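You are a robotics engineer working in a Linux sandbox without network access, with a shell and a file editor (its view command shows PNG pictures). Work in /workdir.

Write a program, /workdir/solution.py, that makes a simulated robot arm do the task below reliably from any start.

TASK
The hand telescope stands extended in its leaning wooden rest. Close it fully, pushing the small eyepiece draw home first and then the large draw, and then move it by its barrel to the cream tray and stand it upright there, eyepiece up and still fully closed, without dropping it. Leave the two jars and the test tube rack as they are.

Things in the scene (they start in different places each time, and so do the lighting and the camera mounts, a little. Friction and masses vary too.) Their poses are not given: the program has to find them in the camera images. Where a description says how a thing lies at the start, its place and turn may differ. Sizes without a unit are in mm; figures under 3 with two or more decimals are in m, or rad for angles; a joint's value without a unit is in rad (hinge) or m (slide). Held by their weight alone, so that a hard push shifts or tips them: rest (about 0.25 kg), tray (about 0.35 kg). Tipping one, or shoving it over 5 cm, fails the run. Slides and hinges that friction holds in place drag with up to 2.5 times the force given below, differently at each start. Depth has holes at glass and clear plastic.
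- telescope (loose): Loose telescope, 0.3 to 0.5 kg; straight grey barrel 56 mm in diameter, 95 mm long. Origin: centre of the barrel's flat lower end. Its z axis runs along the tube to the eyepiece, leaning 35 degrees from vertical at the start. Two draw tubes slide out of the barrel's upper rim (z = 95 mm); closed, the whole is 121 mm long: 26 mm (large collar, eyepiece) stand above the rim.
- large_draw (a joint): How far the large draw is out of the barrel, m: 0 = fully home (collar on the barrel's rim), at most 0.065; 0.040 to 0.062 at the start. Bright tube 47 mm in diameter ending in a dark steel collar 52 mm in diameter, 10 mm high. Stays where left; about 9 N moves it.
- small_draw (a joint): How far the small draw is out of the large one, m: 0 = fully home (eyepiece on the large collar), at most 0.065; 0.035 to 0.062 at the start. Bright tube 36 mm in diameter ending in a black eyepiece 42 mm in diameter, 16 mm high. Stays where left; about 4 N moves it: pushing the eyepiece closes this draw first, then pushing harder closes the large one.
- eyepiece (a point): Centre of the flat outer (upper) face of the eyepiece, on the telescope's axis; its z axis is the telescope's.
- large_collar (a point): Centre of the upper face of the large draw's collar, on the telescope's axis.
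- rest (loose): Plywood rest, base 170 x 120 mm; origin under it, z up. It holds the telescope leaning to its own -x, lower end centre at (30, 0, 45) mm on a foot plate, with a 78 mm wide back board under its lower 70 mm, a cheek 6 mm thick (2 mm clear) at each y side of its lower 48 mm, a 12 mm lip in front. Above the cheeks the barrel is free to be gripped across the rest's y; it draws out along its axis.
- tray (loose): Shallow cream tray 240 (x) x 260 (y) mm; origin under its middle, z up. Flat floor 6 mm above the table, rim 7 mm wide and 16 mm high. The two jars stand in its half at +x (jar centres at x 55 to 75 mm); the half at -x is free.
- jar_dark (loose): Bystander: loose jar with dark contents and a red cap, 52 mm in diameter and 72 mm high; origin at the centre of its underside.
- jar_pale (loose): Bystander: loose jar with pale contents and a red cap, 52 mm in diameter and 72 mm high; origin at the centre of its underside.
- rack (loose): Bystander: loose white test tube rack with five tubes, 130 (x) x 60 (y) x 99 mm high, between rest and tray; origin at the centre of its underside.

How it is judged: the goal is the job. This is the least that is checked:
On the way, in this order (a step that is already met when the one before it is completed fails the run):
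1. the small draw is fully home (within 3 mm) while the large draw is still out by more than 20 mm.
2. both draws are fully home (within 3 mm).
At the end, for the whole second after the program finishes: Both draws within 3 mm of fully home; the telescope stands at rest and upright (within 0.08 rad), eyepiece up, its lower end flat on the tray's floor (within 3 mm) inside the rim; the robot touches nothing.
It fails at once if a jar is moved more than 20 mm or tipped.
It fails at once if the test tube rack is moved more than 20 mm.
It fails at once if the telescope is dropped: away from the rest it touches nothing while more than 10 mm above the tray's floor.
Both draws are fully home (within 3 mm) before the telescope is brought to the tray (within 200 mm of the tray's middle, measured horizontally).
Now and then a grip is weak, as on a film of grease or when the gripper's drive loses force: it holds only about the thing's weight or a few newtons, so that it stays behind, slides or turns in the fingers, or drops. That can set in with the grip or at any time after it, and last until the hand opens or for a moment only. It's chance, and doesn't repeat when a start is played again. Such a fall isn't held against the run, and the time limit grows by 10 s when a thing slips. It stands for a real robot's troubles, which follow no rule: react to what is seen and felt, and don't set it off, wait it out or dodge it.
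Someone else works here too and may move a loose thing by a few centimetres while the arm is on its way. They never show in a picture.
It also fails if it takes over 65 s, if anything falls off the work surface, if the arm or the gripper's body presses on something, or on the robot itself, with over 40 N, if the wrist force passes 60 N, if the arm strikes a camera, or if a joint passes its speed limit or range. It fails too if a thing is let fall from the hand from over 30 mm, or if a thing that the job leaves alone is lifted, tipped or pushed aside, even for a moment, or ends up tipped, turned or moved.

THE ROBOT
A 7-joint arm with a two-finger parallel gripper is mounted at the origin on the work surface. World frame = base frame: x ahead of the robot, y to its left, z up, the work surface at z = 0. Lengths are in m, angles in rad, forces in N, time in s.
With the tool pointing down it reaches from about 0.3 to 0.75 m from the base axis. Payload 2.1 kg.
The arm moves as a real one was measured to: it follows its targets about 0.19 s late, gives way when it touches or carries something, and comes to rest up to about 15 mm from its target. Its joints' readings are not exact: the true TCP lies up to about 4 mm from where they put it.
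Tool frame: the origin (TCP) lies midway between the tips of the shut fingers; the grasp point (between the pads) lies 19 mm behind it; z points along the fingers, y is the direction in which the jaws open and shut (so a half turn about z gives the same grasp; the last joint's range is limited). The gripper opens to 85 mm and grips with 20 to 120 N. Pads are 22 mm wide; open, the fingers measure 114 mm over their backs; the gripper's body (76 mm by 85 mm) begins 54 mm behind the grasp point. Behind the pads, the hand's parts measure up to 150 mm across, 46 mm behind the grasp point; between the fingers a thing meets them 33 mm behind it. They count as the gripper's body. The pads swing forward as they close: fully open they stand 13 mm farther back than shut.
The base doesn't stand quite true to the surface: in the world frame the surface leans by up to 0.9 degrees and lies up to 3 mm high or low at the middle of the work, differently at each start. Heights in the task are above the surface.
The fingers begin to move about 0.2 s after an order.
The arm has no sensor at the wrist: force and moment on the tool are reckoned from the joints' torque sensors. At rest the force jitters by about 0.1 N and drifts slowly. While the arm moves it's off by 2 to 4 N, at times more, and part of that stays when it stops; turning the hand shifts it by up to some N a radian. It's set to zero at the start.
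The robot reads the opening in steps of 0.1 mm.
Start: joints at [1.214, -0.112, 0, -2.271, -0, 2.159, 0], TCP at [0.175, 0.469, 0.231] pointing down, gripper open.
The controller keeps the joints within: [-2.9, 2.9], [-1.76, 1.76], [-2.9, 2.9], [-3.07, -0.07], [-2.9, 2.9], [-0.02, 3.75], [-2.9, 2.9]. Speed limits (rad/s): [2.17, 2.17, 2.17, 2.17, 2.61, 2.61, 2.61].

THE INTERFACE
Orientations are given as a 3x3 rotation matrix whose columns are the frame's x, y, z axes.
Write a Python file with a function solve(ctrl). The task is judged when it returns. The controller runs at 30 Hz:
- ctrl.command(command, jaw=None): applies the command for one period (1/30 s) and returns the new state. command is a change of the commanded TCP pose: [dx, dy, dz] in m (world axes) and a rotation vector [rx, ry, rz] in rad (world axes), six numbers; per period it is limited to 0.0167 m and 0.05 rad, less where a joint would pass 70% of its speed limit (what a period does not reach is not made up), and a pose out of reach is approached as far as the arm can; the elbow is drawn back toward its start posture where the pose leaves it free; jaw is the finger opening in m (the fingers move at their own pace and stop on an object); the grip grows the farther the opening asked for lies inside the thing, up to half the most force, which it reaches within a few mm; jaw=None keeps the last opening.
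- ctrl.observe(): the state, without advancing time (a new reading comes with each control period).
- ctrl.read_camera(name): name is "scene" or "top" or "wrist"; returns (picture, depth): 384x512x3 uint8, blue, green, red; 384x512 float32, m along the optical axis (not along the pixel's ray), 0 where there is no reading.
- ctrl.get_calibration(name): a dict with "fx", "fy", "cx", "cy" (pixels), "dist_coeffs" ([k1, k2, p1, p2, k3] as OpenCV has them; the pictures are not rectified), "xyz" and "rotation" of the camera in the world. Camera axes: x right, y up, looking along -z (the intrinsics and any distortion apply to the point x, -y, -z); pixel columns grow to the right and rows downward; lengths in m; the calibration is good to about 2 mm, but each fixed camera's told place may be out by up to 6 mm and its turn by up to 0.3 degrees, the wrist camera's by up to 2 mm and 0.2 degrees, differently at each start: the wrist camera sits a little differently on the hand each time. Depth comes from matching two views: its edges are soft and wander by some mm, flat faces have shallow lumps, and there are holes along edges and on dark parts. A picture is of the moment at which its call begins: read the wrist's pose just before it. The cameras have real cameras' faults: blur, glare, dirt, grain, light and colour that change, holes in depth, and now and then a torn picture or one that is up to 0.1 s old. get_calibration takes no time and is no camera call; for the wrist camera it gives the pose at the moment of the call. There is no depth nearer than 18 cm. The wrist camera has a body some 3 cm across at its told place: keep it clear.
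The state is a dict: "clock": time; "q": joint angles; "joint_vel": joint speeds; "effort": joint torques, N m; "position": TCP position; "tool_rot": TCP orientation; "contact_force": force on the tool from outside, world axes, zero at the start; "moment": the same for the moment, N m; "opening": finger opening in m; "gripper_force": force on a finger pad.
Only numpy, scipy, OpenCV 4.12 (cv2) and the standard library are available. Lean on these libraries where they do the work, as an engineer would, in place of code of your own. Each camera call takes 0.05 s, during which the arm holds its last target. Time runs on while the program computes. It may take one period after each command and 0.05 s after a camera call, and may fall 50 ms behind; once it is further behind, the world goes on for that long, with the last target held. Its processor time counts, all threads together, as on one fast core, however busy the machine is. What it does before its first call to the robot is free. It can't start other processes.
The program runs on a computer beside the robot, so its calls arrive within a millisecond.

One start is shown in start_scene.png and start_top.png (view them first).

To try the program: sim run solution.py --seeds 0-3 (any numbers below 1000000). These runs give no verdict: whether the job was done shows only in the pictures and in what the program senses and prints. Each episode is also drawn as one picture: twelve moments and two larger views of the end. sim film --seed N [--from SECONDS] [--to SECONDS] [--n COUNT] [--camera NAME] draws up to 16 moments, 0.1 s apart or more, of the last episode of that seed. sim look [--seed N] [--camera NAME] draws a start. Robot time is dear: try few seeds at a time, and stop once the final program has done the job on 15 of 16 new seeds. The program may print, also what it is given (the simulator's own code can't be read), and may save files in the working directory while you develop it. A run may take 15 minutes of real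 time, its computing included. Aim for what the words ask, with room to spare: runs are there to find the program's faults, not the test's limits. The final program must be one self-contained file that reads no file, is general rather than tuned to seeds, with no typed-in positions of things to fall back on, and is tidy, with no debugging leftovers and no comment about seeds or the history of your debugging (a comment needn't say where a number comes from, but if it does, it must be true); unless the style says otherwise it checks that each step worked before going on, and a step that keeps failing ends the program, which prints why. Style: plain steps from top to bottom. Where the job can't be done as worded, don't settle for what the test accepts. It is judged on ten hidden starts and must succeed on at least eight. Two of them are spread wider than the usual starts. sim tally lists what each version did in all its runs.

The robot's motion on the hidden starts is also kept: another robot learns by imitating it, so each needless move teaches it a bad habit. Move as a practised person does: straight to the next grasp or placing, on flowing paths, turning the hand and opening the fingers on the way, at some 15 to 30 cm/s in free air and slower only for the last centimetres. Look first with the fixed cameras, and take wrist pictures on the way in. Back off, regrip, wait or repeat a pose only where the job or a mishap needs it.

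View /workdir/start_scene.png

View /workdir/start_top.png

```bash
cd /workdir; ls -la; sim --help; sim run --help; sim look --help; sim film --help; nproc; python3 -c "import scipy, numpy; print(scipy.__version__, numpy.__version__)"; python3 -c "import matplotlib"
```

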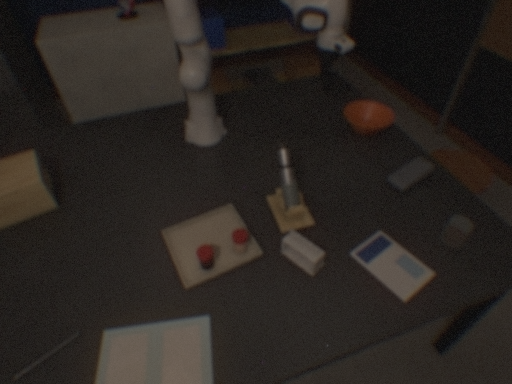

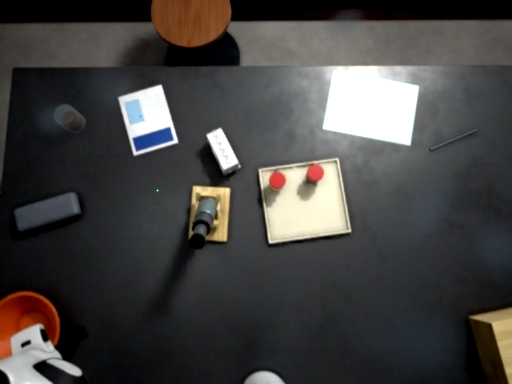

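```text
total 488
drwxr-xr-x  3 agent agent   4096 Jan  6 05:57 .
drwxr-xr-x 23 root  root    4096 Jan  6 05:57 ..
drwxr-xr-x  2 agent agent   4096 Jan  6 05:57 pics
-rw-r--r--  1 agent agent 281396 Jan  1  1970 start_scene.png
-rw-r--r--  1 agent agent 201522 Jan  1  1970 start_top.png
usage: sim [-h] {run,look,film,tally} ...

positional arguments:
  {run,look,film,tally}

options:
  -h, --help            show this help message and exit
usage: sim run [-h] [--seeds SEEDS] [--film] program

positional arguments:
  program

options:
  -h, --help     show this help message and exit
  --seeds SEEDS
  --film
usage: sim look [-h] [--seed SEED] [--camera CAMERA]

options:
  -h, --help       show this help message and exit
  --seed SEED
  --camera CAMERA
usage: sim film [-h] [--seed SEED] [--from START] [--to STOP] [--n N]
                [--camera CAMERA]

options:
  -h, --help       show this help message and exit
  --seed SEED
  --from START
  --to STOP
  --n N
  --camera CAMERA
4
1.16.1 2.3.5
Traceback (most recent call last):
  File "<string>", line 1, in <module>
    import matplotlib
ModuleNotFoundError: No module named 'matplotlib'
```

```bash
cd /workdir; mkdir -p data; cat > probe.py <<'E'
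import numpy as np, pickle, os, time
def solve(ctrl):
    out={'state':ctrl.observe()}
    for n in ['top','scene','wrist']:
        out[n]=dict(cal=ctrl.get_calibration(n), fr=[ctrl.read_camera(n) for _ in range(3)])
    k=len([f for f in os.listdir('/workdir/data') if f.startswith('p')])
    pickle.dump(out,open('/workdir/data/p%02d.pkl'%k,'wb'))
    print(k)
    if k==0:
        print(out['state'])
    for n in ['top','scene','wrist']: print(n,out[n]['cal'])
E
time sim run probe.py --seeds 0-0; ls data pics
```

```text
seed 0: ran (1.75 s)
  peaks (forces smoothed over 0.04 s; joint_speed as a share of its limit): {'wrist_N': 0.09, 'joint_speed': 0.0}
  printed:
    0
    {'clock': 0.0, 'q': array([ 1.21397069e+00, -1.08642866e-01,  5.62696901e-05, -2.27156800e+00,
           -7.34053170e-08,  2.15907456e+00,  5.55540056e-05]), 'joint_vel': array([-0.00149961, -0.00097139, -0.00153646, -0.00040718,  0.000184  ,
            0.00192525,  0.00044208]), 'effort': array([-8.85830347e-02, -2.68811013e+01, -1.96544119e-01,  2.27699874e+01,
            5.76823174e-01,  2.54419263e+00,  2.17055282e-02]), 'position': array([0.174395  , 0.46789713, 0.22947889]), 'tool_rot': array([[ 3.49298621e-01,  9.37010502e-01, -1.33903020e-03],
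           [ 9.37003547e-01, -3.49301188e-01, -3.61024086e-03],
           [-3.85055844e-03,  6.37610366e-06, -9.99992587e-01]]), 'contact_force': array([0., 0., 0.]), 'moment': array([-0.00335226, -0.00216837, -0.00504233]), 'gripper_force': 0.0, 'opening': 0.08536500000000001}
    top {'fx': 428.312, 'fy': 428.312, 'cx': 255.5, 'cy': 191.5, 'dist_coeffs': array([0., 0., 0., 0., 0.]), 'xyz': array([0.40215772, 0.00499307, 1.34037945]), 'rotation': array([[-0.00731987,  0.98878979, -0.14913476],
           [-0.99995118, -0.00822772, -0.00547138],
           [-0.00663709,  0.14908743,  0.98880174]])}
    scene {'fx': 343.84000000000003, 'fy': 343.68000000000006, 'cx': 256.3, 'cy': 191.82, 'dist_coeffs': array([-0.028 ,  0.0185,  0.    ,  0.    ,  0.    ]), 'xyz': array([ 1.25363204, -0.22342029,  0.96166807]), 'rotation': array([[ 0.33037321, -0.70295378,  0.62984881],
           [ 0.94377394,  0.23754002, -0.22992497],
           [ 0.01201233,  0.67039594,  0.74190632]])}
    wrist {'fx': 186.75558484349256, 'fy': 186.40131795716636, 'cx': 253.14665568369026, 'cy': 193.7204942339374, 'dist_coeffs': array([0., 0., 0., 0., 0.]), 'xyz': array([0.1700617 , 0.38840627, 0.37171733]), 'rotation': array([[-9.37335609e-01, -3.33316785e-01, -1.01498163e-01],
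           [ 3.48426829e-01, -8.95981382e-01, -2.75347250e-01],
           [ 8.37395302e-04, -2.93457465e-01,  9.55971765e-01]])}
1 run
data:
p00.pkl

pics:

real	0m7.514s
user	0m0.026s
sys	0m0.013s
```

```bash
cd /workdir; sed -i '/for n in .*print/d' probe.py; time sim run probe.py --seeds 1-11 | grep -v peaks | tr '\n' ' '; ls data pics
cat > mosaic.py <<'E'
import pickle,cv2,numpy as np,glob
fs=sorted(glob.glob('data/p*.pkl'))
for n in ['top','scene']:
    ims=[pickle.load(open(f,'rb'))[n]['fr'][0][0] for f in fs]
    cv2.imwrite(n+'_all.png',np.vstack([np.hstack(ims[i:i+3]) for i in range(0,12,3)]))
E
python3 mosaic.py
```

View /workdir/top_all.png

View /workdir/scene_all.png

```text
seed 1: ran (1.75 s)   printed:     2 seed 2: ran (1.75 s)   printed:     3 seed 3: ran (1.75 s)   printed:     1 seed 4: ran (1.75 s)   printed:     4 seed 5: ran (1.75 s)   printed:     5 seed 6: ran (1.75 s)   printed:     7 seed 7: ran (1.75 s)   printed:     6 seed 8: ran (1.75 s)   printed:     8 seed 9: ran (1.75 s)   printed:     9 seed 10: ran (1.75 s)   printed:     10 seed 11: ran (1.75 s)   printed:     11 11 run data:
p00.pkl
p01.pkl
p02.pkl
p03.pkl
p04.pkl
p05.pkl
p06.pkl
p07.pkl
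p08.pkl
p09.pkl
p10.pkl
p11.pkl

pics:

real	0m25.581s
user	0m0.038s
sys	0m0.004s
```

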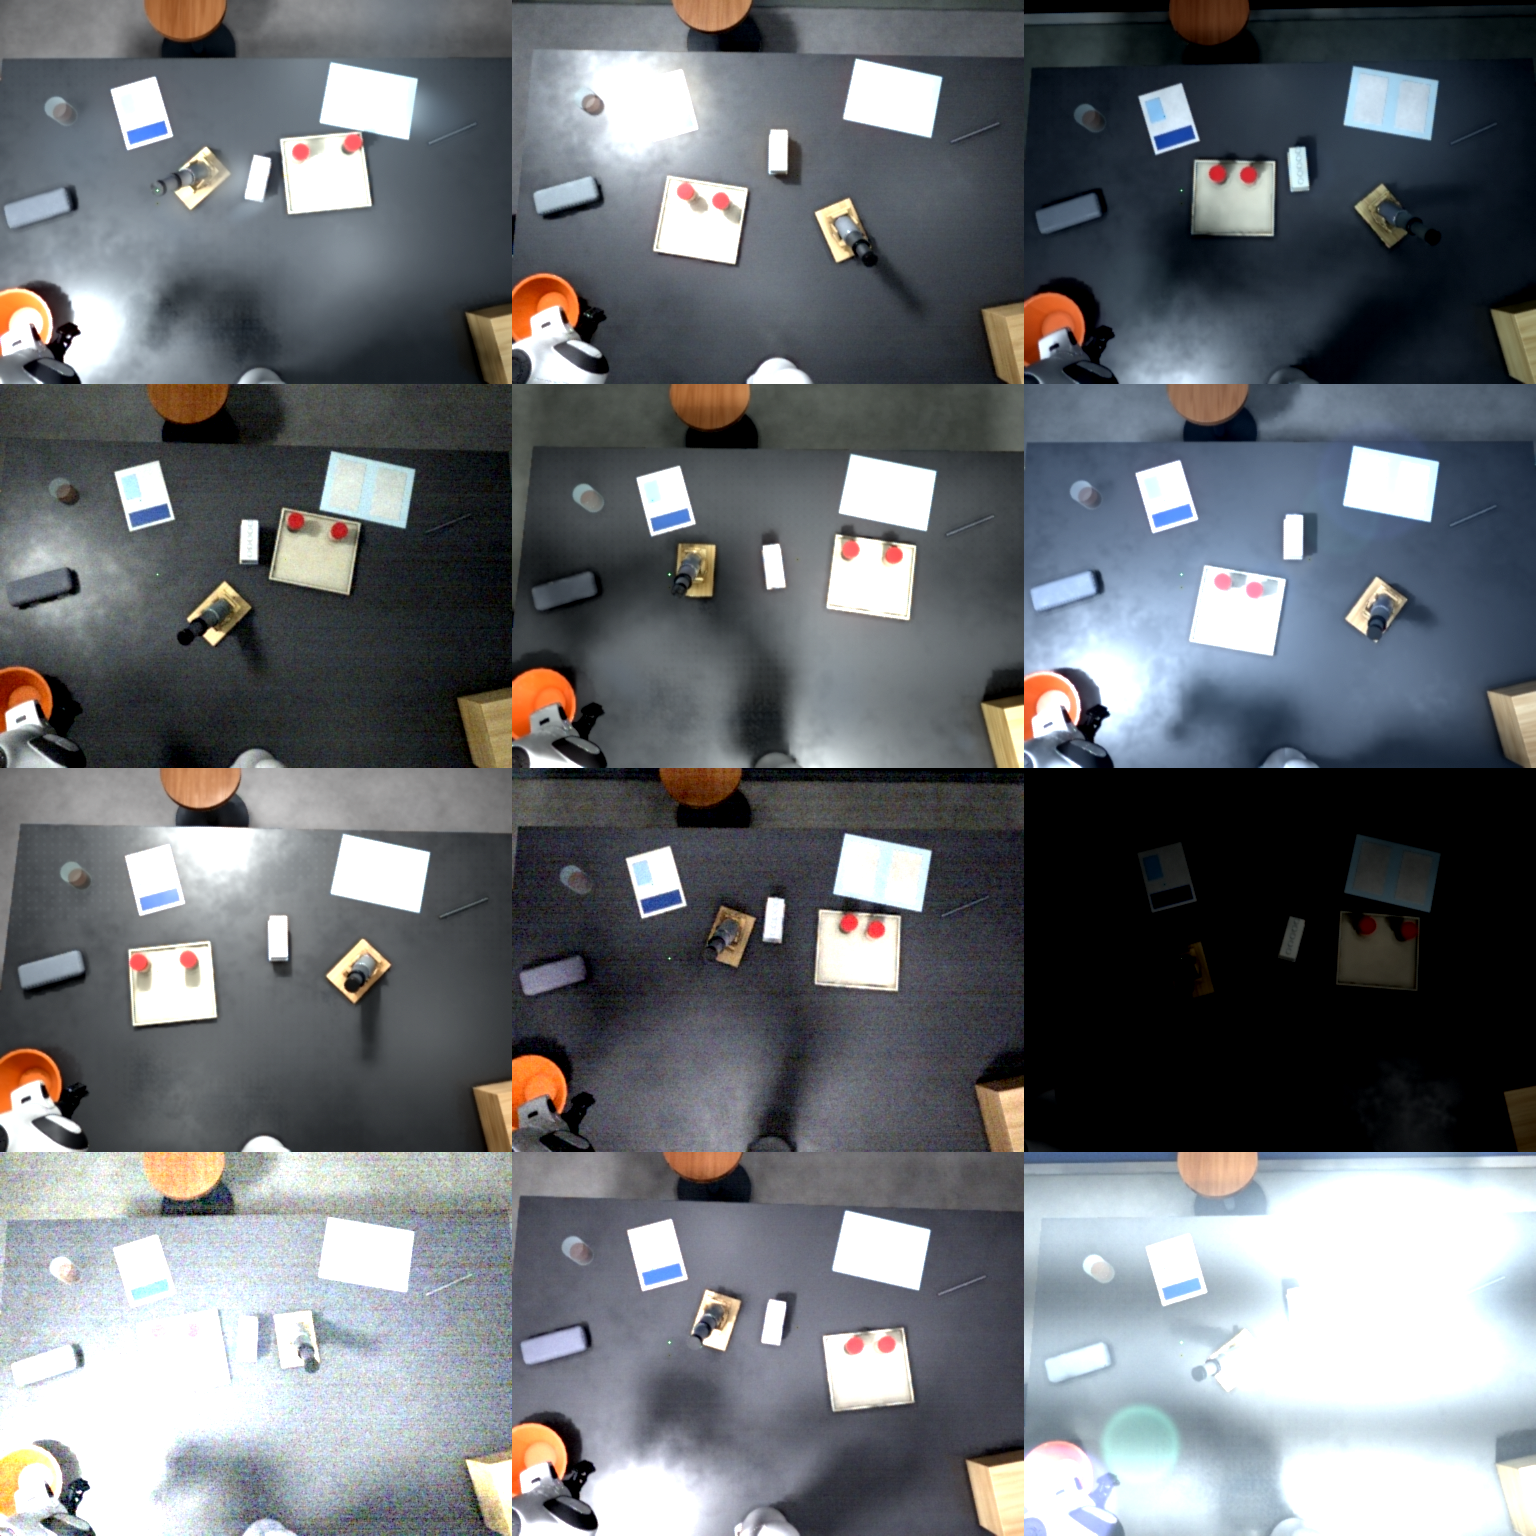

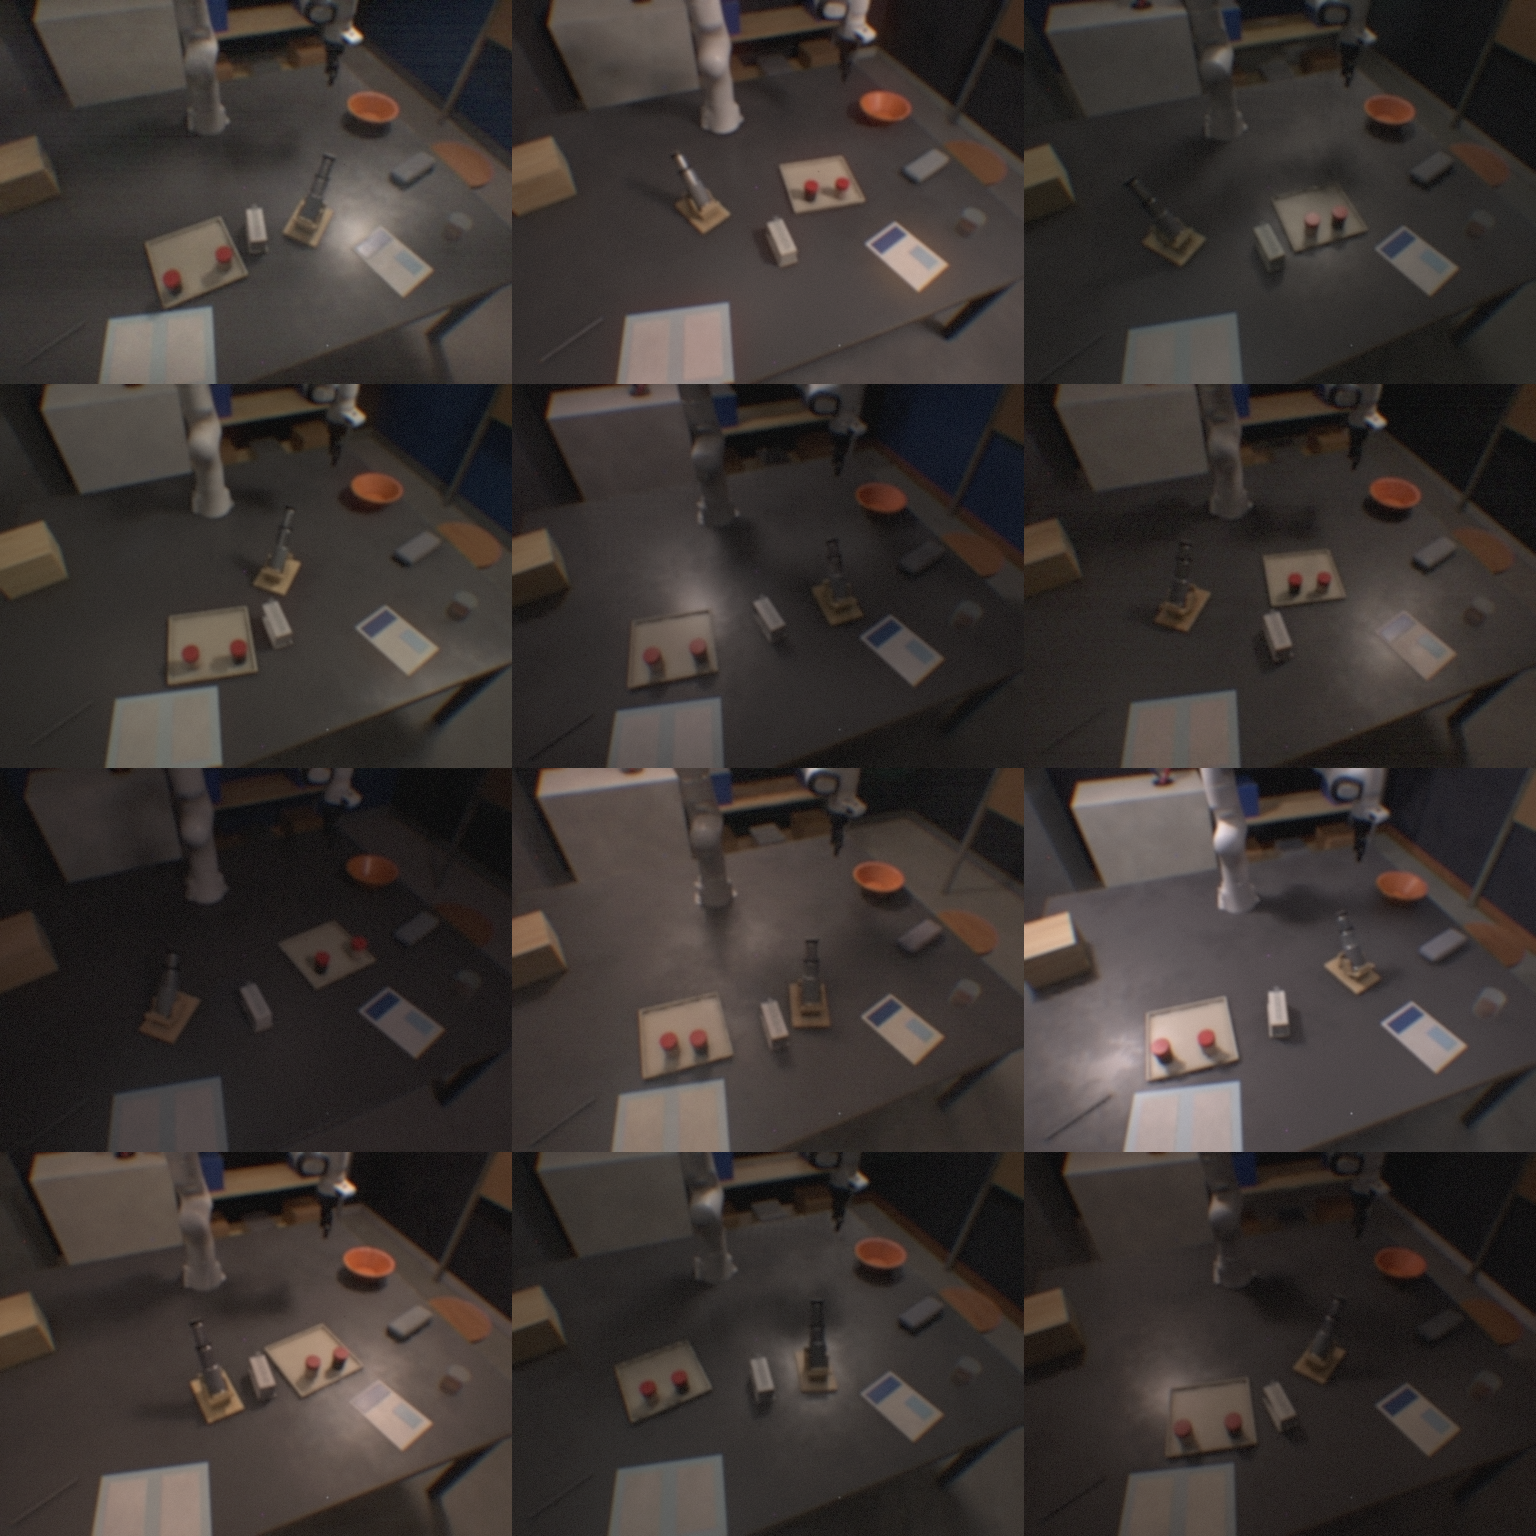

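```bash
cd /workdir; cat > util.py <<'E'
import pickle,cv2,numpy as np,glob
def cloud(depth,cal):
    v,u=np.mgrid[:384,:512]
    K=np.array([[cal['fx'],0,cal['cx']],[0,cal['fy'],cal['cy']],[0,0,1]])
    xy=cv2.undistortPoints(np.stack([u,v],-1).reshape(-1,1,2).astype(np.float32),K,np.array(cal['dist_coeffs'])).reshape(384,512,2)
    P=np.stack([xy[...,0]*depth,-xy[...,1]*depth,-depth],-1)
    return P@np.array(cal['rotation']).T+cal['xyz']
def col(z,ok,lo,hi):
    im=cv2.applyColorMap(np.clip((z-lo)/(hi-lo)*255,0,255).astype(np.uint8),cv2.COLORMAP_TURBO); im[~ok]=0; return im
E
cat > m2.py <<'E'
from util import *
fs=sorted(glob.glob('data/p*.pkl'))
for n in ['top','scene']:
    ims=[]
    for f in fs:
        d=pickle.load(open(f,'rb'))[n]; D=d['fr'][0][1]; P=cloud(D,d['cal'])
        z=P[...,2]
        im=col(np.sqrt(np.clip(z+0.015,0,1)),D>0,0,0.53)
        im=im[70:290,110:420] if n=='top' else im[110:330,110:420]
        ims.append(cv2.resize(im,None,fx=2,fy=2,interpolation=cv2.INTER_NEAREST))
    cv2.imwrite(n+'_all.png',np.vstack([np.hstack(ims[i:i+3]) for i in range(0,12,3)]))
E
python3 m2.py
```

View /workdir/top_all.png

View /workdir/scene_all.png

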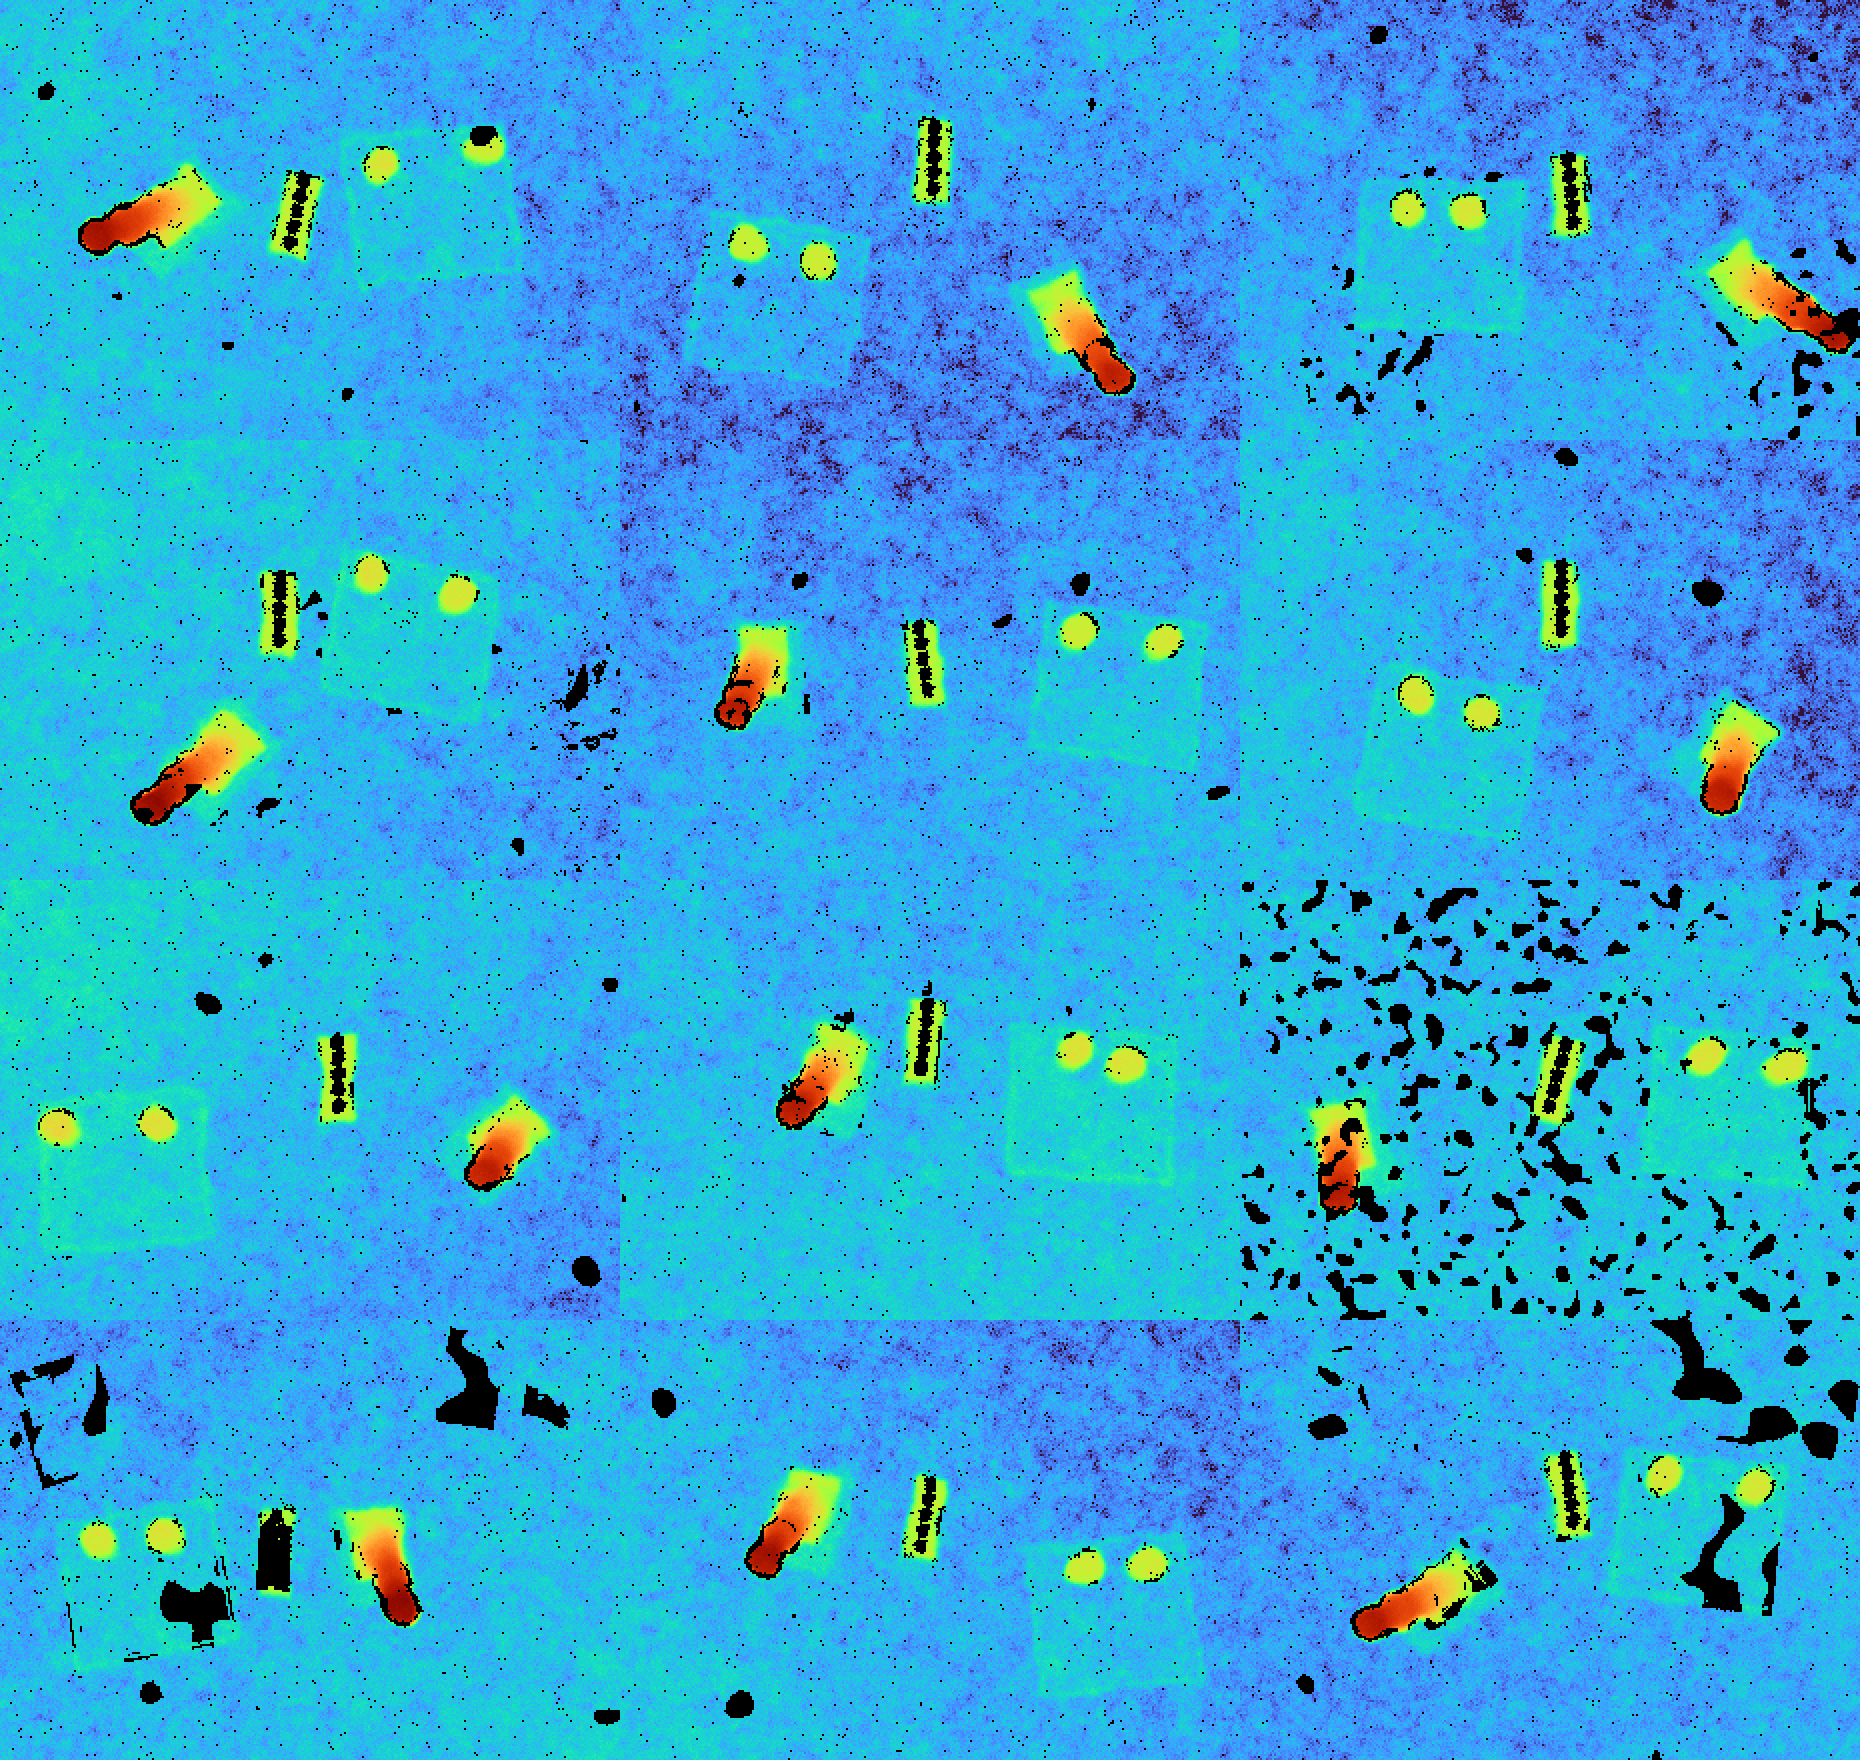

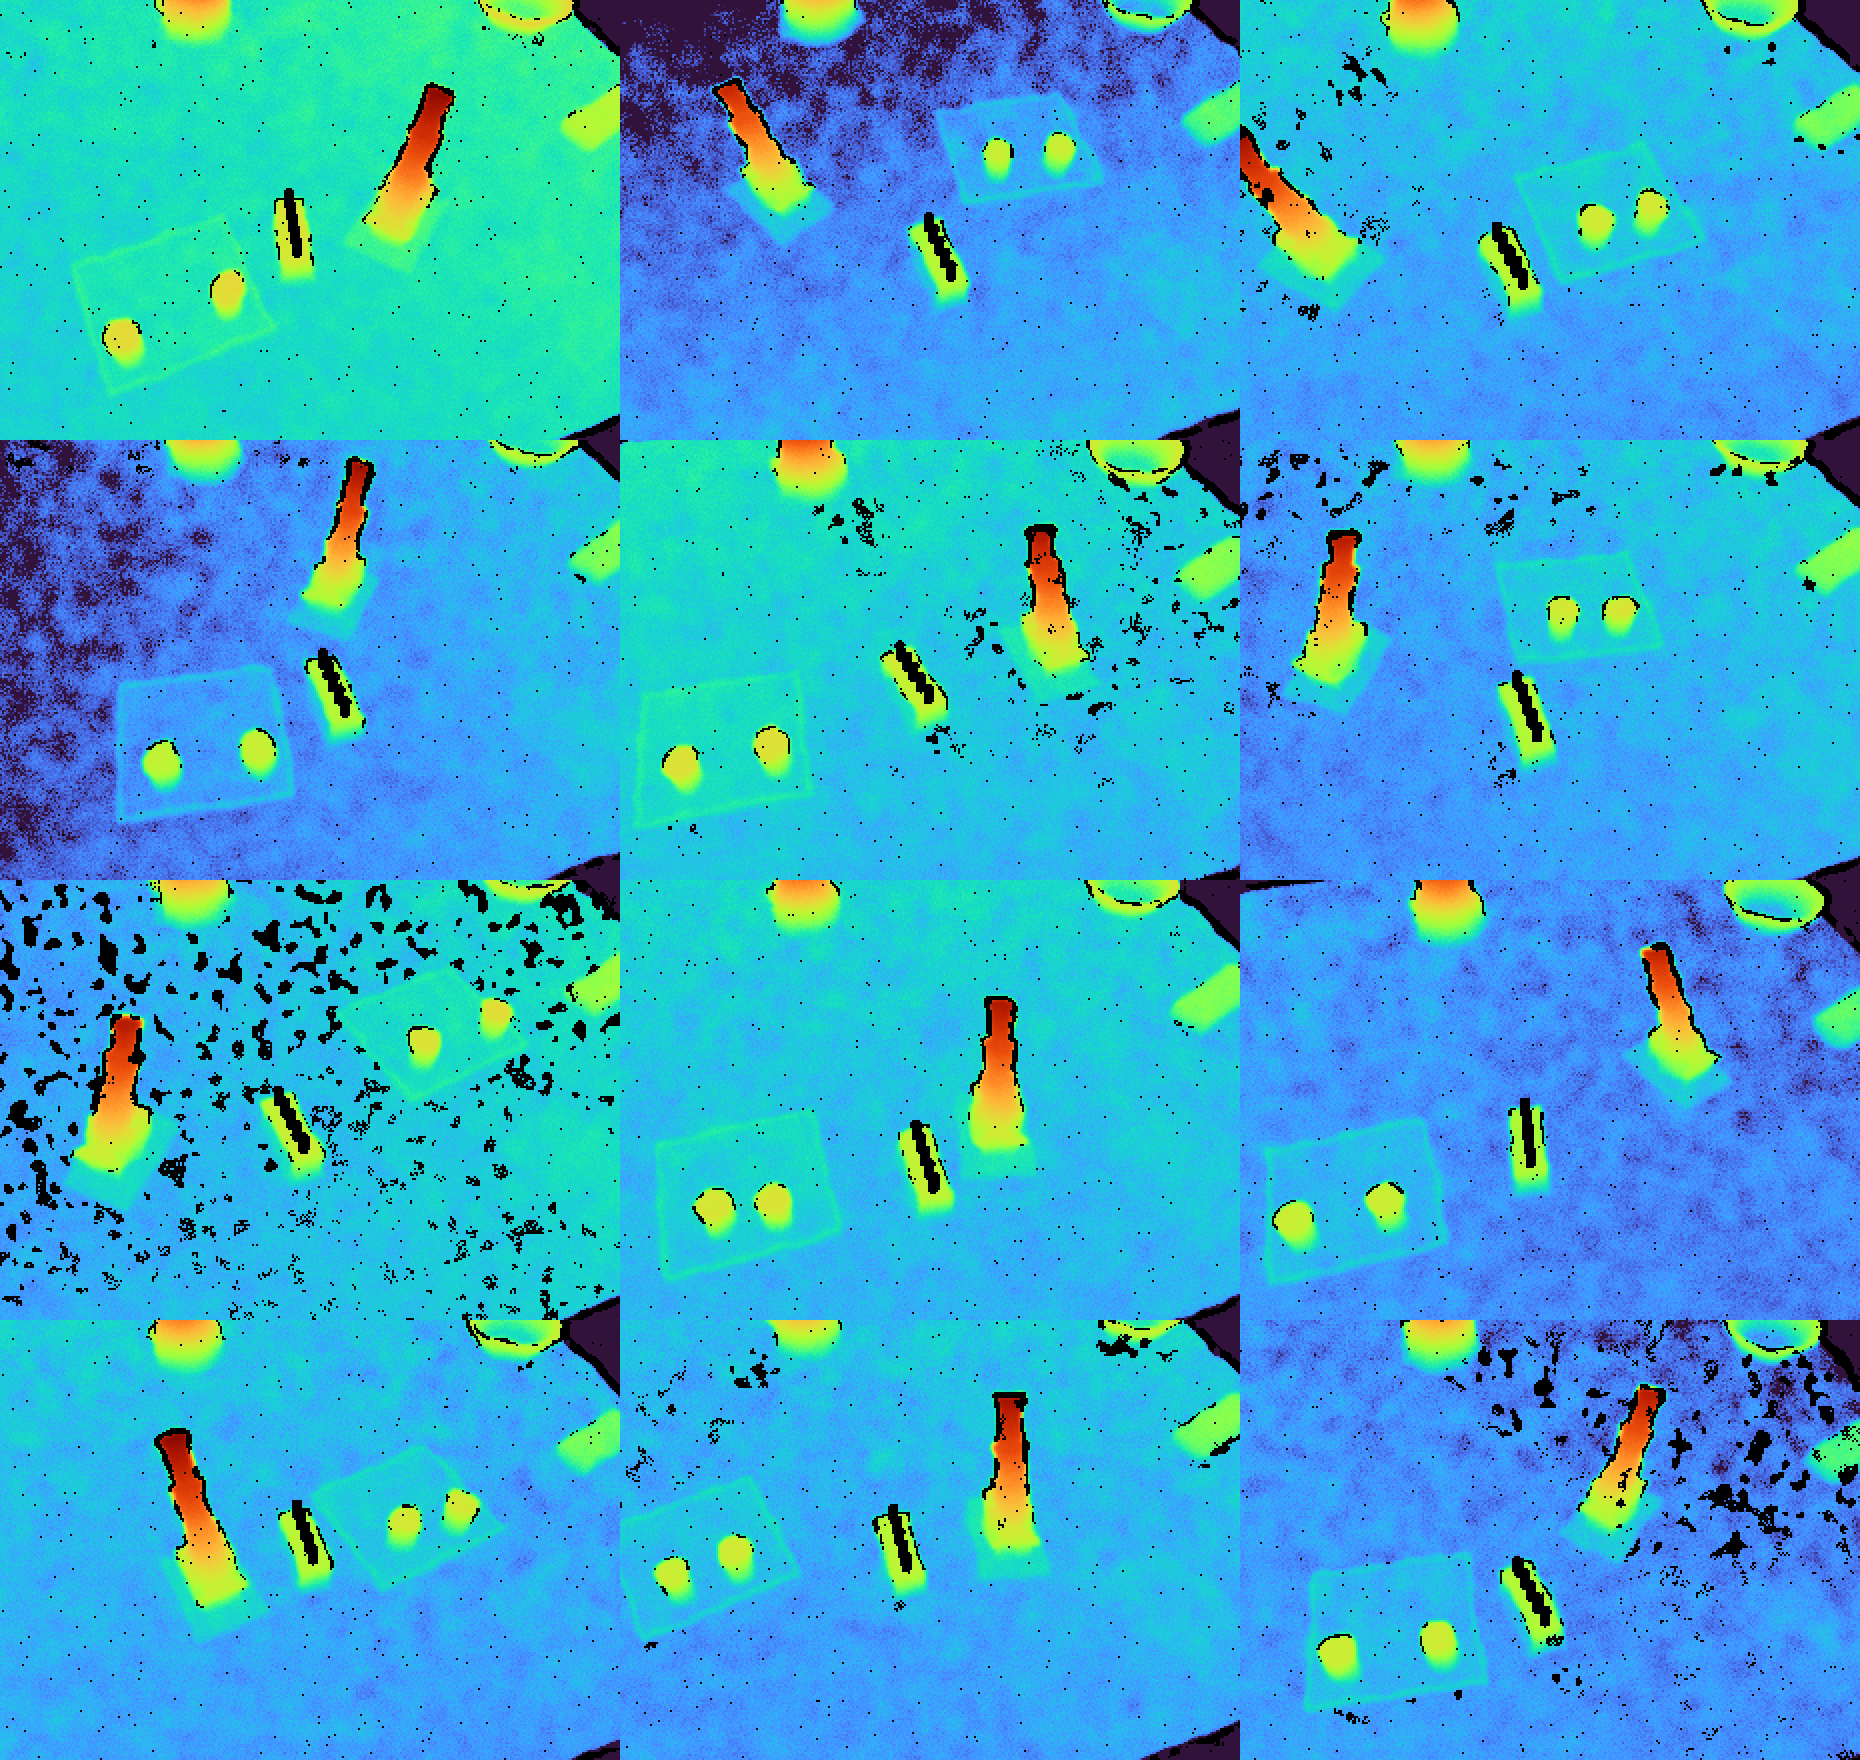

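```bash
cd /workdir; cat > m3.py <<'E'
from util import *
fs=sorted(glob.glob('data/p*.pkl'))
ims=[]
for f in fs:
    o=pickle.load(open(f,'rb')); s=''
    for n in ['top','scene','wrist']:
        d=o[n]
        for k in (0,2):
            D=d['fr'][k][1]; P=cloud(D,d['cal'])[D>0]
            P=P[(P[:,0]>0.15)&(P[:,0]<0.85)&(abs(P[:,1])<0.55)&(abs(P[:,2])<0.04)]
            A=np.c_[P[:,0]-.5,P[:,1],np.ones(len(P))]; m=np.ones(len(P),bool)
            for t in (.015,.008,.006,.006):
                c=np.linalg.lstsq(A[m],P[m,2],rcond=None)[0]; r=P[:,2]-A@c; m=abs(r)<t
            s+=' %s %s sd%.1f|'%(n[0],np.round(c*1000,1),r[m].std()*1000) if k==0 else ' (%.1f)'%(c[2]*1000)
    st=o['state']; c=o['wrist']['cal']
    print(s, np.round(st['tool_rot'].T@(c['xyz']-st['position'])*1000,1))
    if len(ims)<3:
        im,D=o['wrist']['fr'][0]; ims.append(np.vstack([im,col(D,D>0,0.1,0.7)]))
print(st['tool_rot'].T@c['rotation'])
cv2.imwrite('w.png',np.hstack(ims))
o=pickle.load(open(fs[0],'rb'))
for n in ['top','scene','wrist']:
    a,b=o[n]['fr'][0][1],o[n]['fr'][2][1]; m=(a>0)&(b>0); print(n,np.percentile(abs(a-b)[m],[50,68,90]))
E
python3 m3.py
```

View /workdir/w.png

```text
 t [1.4 9.8 1.5] sd3.0| (1.5) s [-3.5 12.1 15.7] sd2.6| (15.7) w [12.4  9.4  7.4] sd1.0| (7.4) [ -76.5   23.7 -141.9]
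 t [14.1  2.1 -5.4] sd3.0| (-5.4) s [17.4  3.8 -7.5] sd2.5| (-7.6) w [32.5 -3.   4.3] sd2.5| (4.3) [ -76.6   23.7 -142. ]
 t [-12.8   4.6  -0.8] sd3.0| (-0.8) s [-10.7   2.8   1.3] sd2.5| (1.4) w [ 1.8 -3.3  5.4] sd1.8| (5.3) [ -76.6   23.7 -142. ]
 t [ 7.5 10.3  2.8] sd3.0| (2.8) s [ 5.4 15.4 -5.9] sd2.6| (-6.0) w [11.2 11.8  3.1] sd1.0| (3.1) [ -76.6   23.7 -142. ]
 t [-9.8 -3.7  0. ] sd3.0| (0.0) s [-10.8  -2.6   8. ] sd2.6| (7.9) w [ 2.2 -0.4  5.1] sd1.0| (5.2) [ -76.6   23.7 -142. ]
 t [-0.2 13.5 -1.4] sd3.0| (-1.4) s [-3.1 11.7 -0.9] sd2.5| (-0.8) w [13.5  2.   7.4] sd2.1| (7.4) [ -76.5   23.7 -142. ]
 t [11.  12.   1.7] sd3.0| (1.7) s [ 4.1 14.1  3.9] sd2.5| (4.1) w [24.3 12.5  7.3] sd2.4| (7.4) [ -76.5   23.7 -142. ]
 t [-7.8 -2.3  5.3] sd3.0| (5.4) s [-7.   3.   5.5] sd2.6| (5.4) w [0.5 4.8 8.3] sd1.0| (8.3) [ -76.6   23.7 -141.9]
 t [-3.1 -1.9  4.5] sd3.0| (4.6) s [-1.6 -5.8 -5.3] sd2.6| (-5.0) w [3.2 1.4 2.6] sd1.0| (2.6) [ -76.6   23.7 -141.9]
 t [-7.7 -4.4  3.7] sd3.0| (3.9) s [-8.1 -0.2  1.4] sd2.5| (1.3) w [  4.6 -10.4   8.3] sd2.1| (8.3) [ -76.6   23.7 -141.9]
 t [-10.9   9.    1.4] sd3.0| (1.5) s [-7.3  6.3  0.9] sd2.6| (1.0) w [1.4 6.5 4.4] sd1.0| (4.4) [ -76.6   23.7 -142. ]
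 t [ 4.2 -6.4 -0.6] sd3.0| (-0.5) s [ 4.6 -6.  -4.9] sd2.6| (-5.1) w [13.3 -2.2 -2.6] sd1.0| (-2.6) [ -76.5   23.7 -142. ]
[[-9.08640667e-04 -9.54836647e-01 -2.97129858e-01]
 [-9.99999263e-01  6.28212551e-04  1.03927499e-03]
 [-8.05677143e-04  2.97130583e-01 -9.54836514e-01]]
top [0.00378251 0.00568238 0.01017809]
scene [0.00317729 0.00512519 0.01225934]
wrist [0.00087237 0.00128996 0.00217168]
```

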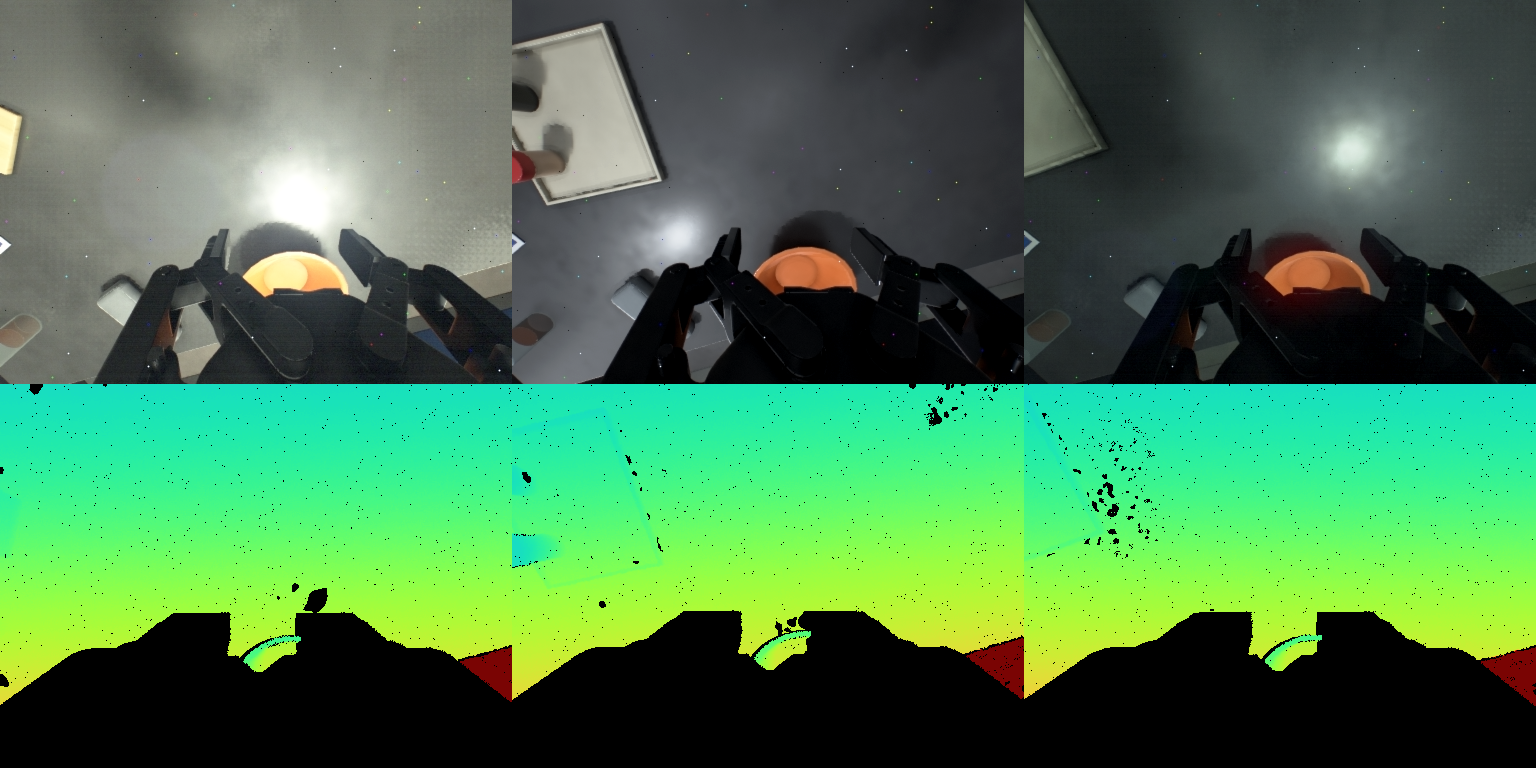

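```bash
cd /workdir; cat > per.py <<'E'
import numpy as np, cv2
from scipy import ndimage
from scipy.optimize import least_squares
LEAN=np.radians(35)
_rays={}
def rays(name,cal,step):
    if (name,step) not in _rays:
        v,u=np.mgrid[:384:step,:512:step]
        K=np.array([[cal['fx'],0,cal['cx']],[0,cal['fy'],cal['cy']],[0,0,1]])
        xy=cv2.undistortPoints(np.stack([u,v],-1).reshape(-1,1,2).astype(np.float32),K,np.array(cal['dist_coeffs'])).reshape(*u.shape,2)
        _rays[name,step]=np.stack([xy[...,0],-xy[...,1],-np.ones(u.shape)],-1)
    return _rays[name,step]
def points(name,depth,cal,step=1):
    k=np.ones((3,3),np.uint8)
    ok=(cv2.erode(depth,k)>0)&(cv2.morphologyEx(depth,cv2.MORPH_GRADIENT,k)<0.035*depth) if name=='wrist' else depth>0
    ok=ok[::step,::step]
    P=(rays(name,cal,step)[ok]*depth[::step,::step][ok,None])@cal['rotation'].T+cal['xyz']
    return P[(P[:,0]>0.15)&(P[:,0]<0.9)&(abs(P[:,1])<0.55)&(P[:,2]>-0.04)]
def plane(P):
    P=P[P[:,2]<0.04]; P=P[::max(1,len(P)//2000)]
    A=np.c_[P[:,:2],np.ones(len(P))]; m=np.ones(len(P),bool)
    for t in (.012,.006,.004,.004):
        c=np.linalg.lstsq(A[m],P[m,2],rcond=None)[0]; m=abs(P[:,2]-A@c)<t
    return c
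def level(P):
    c=plane(P); Q=P.copy(); Q[:,2]-=P[:,:2]@c[:2]+c[2]; return Q,c
def axis(yaw): return np.array([-np.sin(LEAN)*np.cos(yaw),-np.sin(LEAN)*np.sin(yaw),np.cos(LEAN)])
def tube_sdf(s,r,L,S):
    out=np.inf
    for lo,hi,rad in ((0,.095,.028),(0,.095+L,.0235),(.095+L,.105+L,.026),(0,.105+L+S,.018),(.105+L+S,.121+L+S,.021)):
        a=np.maximum(lo-s,s-hi); b=r-rad
        out=np.minimum(out,np.hypot(np.maximum(a,0),np.maximum(b,0))+np.minimum(np.maximum(a,b),0))
    return out
def coarse(P):
    T=P[(P[:,2]>0.115)&(P[:,2]<0.29)&(P[:,0]>0.2)&(np.hypot(P[:,0]-.175,P[:,1]-.469)>.13)]
    T=T[np.linalg.norm(T[:,:2]-np.median(T[:,:2],0),axis=1)<0.1]
    c=np.polyfit(T[:,2],T[:,:2],1); yaw=np.arctan2(-c[0,1],-c[0,0])
    m=T.mean(0); a=axis(yaw); B=m-a*(m[2]-.045)/a[2]
    def res(p):
        d=T-[p[0],p[1],.045]; a=axis(p[2]); s=d@a; r=np.sqrt(np.maximum((d*d).sum(1)-s*s,0))
        return tube_sdf(s,r,p[3],p[4])
    f=least_squares(res,[B[0],B[1],yaw,.05,.05],loss='soft_l1',f_scale=.002,x_scale=[1,1,8,1,1],bounds=([-2,-2,-4,.035,.03],[2,2,4,.065,.065]))
    return f.x,np.median(abs(f.fun)),len(T)
E
cat > t1.py <<'E'
from util import *; from per import *; import time
np.set_printoptions(precision=3,suppress=True,linewidth=200)
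for f in sorted(glob.glob('data/p*.pkl')):
    o=pickle.load(open(f,'rb')); Q={n:level(points(n,o[n]['fr'][0][1],o[n]['cal']))[0] for n in ('top','scene')}
    t=time.time()
    print(*[coarse(q) [0] for q in (Q['top'],Q['scene'])],coarse(np.vstack(list(Q.values()))),round(time.time()-t,2))
E
python3 t1.py
```

```text
[ 0.667  0.176 -0.819  0.056  0.048] [ 0.661  0.17  -0.824  0.052  0.049] (array([ 0.663,  0.173, -0.833,  0.054,  0.049]), np.float64(0.0018571917149666599), 1343) 0.1
[ 0.486 -0.195  0.355  0.046  0.046] [ 0.482 -0.188  0.395  0.045  0.054] (array([ 0.483, -0.192,  0.378,  0.046,  0.044]), np.float64(0.0018966992355902643), 1113) 0.06
[ 0.537 -0.289  0.706  0.048  0.063] [ 0.547 -0.301  0.687  0.049  0.054] (array([ 0.544, -0.293,  0.687,  0.051,  0.061]), np.float64(0.0029900618319780616), 1347) 0.07
[ 0.506  0.109 -0.718  0.058  0.056] [ 0.492  0.114 -0.731  0.057  0.055] (array([ 0.502,  0.11 , -0.721,  0.056,  0.057]), np.float64(0.003435251308883655), 1135) 0.07
[ 0.647  0.264 -0.075  0.054  0.036] [ 0.647  0.27  -0.022  0.051  0.05 ] (array([ 0.647,  0.267, -0.055,  0.052,  0.038]), np.float64(0.0014177181174882432), 943) 0.05
[ 0.494 -0.307 -0.722  0.052  0.04 ] [ 0.503 -0.306 -0.631  0.059  0.03 ] (array([ 0.499, -0.307, -0.683,  0.054,  0.04 ]), np.float64(0.0021093570324176684), 1150) 0.09
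[ 0.594 -0.298 -0.681  0.046  0.042] [ 0.591 -0.295 -0.707  0.05   0.052] (array([ 0.592, -0.297, -0.694,  0.05 ,  0.037]), np.float64(0.0014579755621156737), 1120) 0.09
[ 0.702  0.136 -0.237  0.045  0.043] [ 0.704  0.124 -0.423  0.052  0.052] (array([ 0.704,  0.129, -0.341,  0.044,  0.045]), np.float64(0.002116412813464018), 1024) 0.07
[0.579 0.294 0.299 0.049 0.041] [0.581 0.297 0.305 0.049 0.05 ] (array([0.58 , 0.294, 0.297, 0.049, 0.042]), np.float64(0.0015574964754717941), 896) 0.05
[ 0.649 -0.112  0.077  0.058  0.063] [ 0.64  -0.109  0.082  0.06   0.059] (array([ 0.643, -0.111,  0.06 ,  0.059,  0.059]), np.float64(0.0024735336514741246), 1343) 0.08
[ 0.675  0.175 -0.236  0.046  0.059] [ 0.674  0.177 -0.274  0.045  0.055] (array([ 0.674,  0.176, -0.245,  0.046,  0.059]), np.float64(0.0017356610152343757), 1136) 0.1
[ 0.56   0.158 -0.886  0.048  0.048] [ 0.562  0.155 -0.877  0.051  0.045] (array([ 0.561,  0.156, -0.901,  0.049,  0.048]), np.float64(0.0018029105462749398), 1128) 0.08
```

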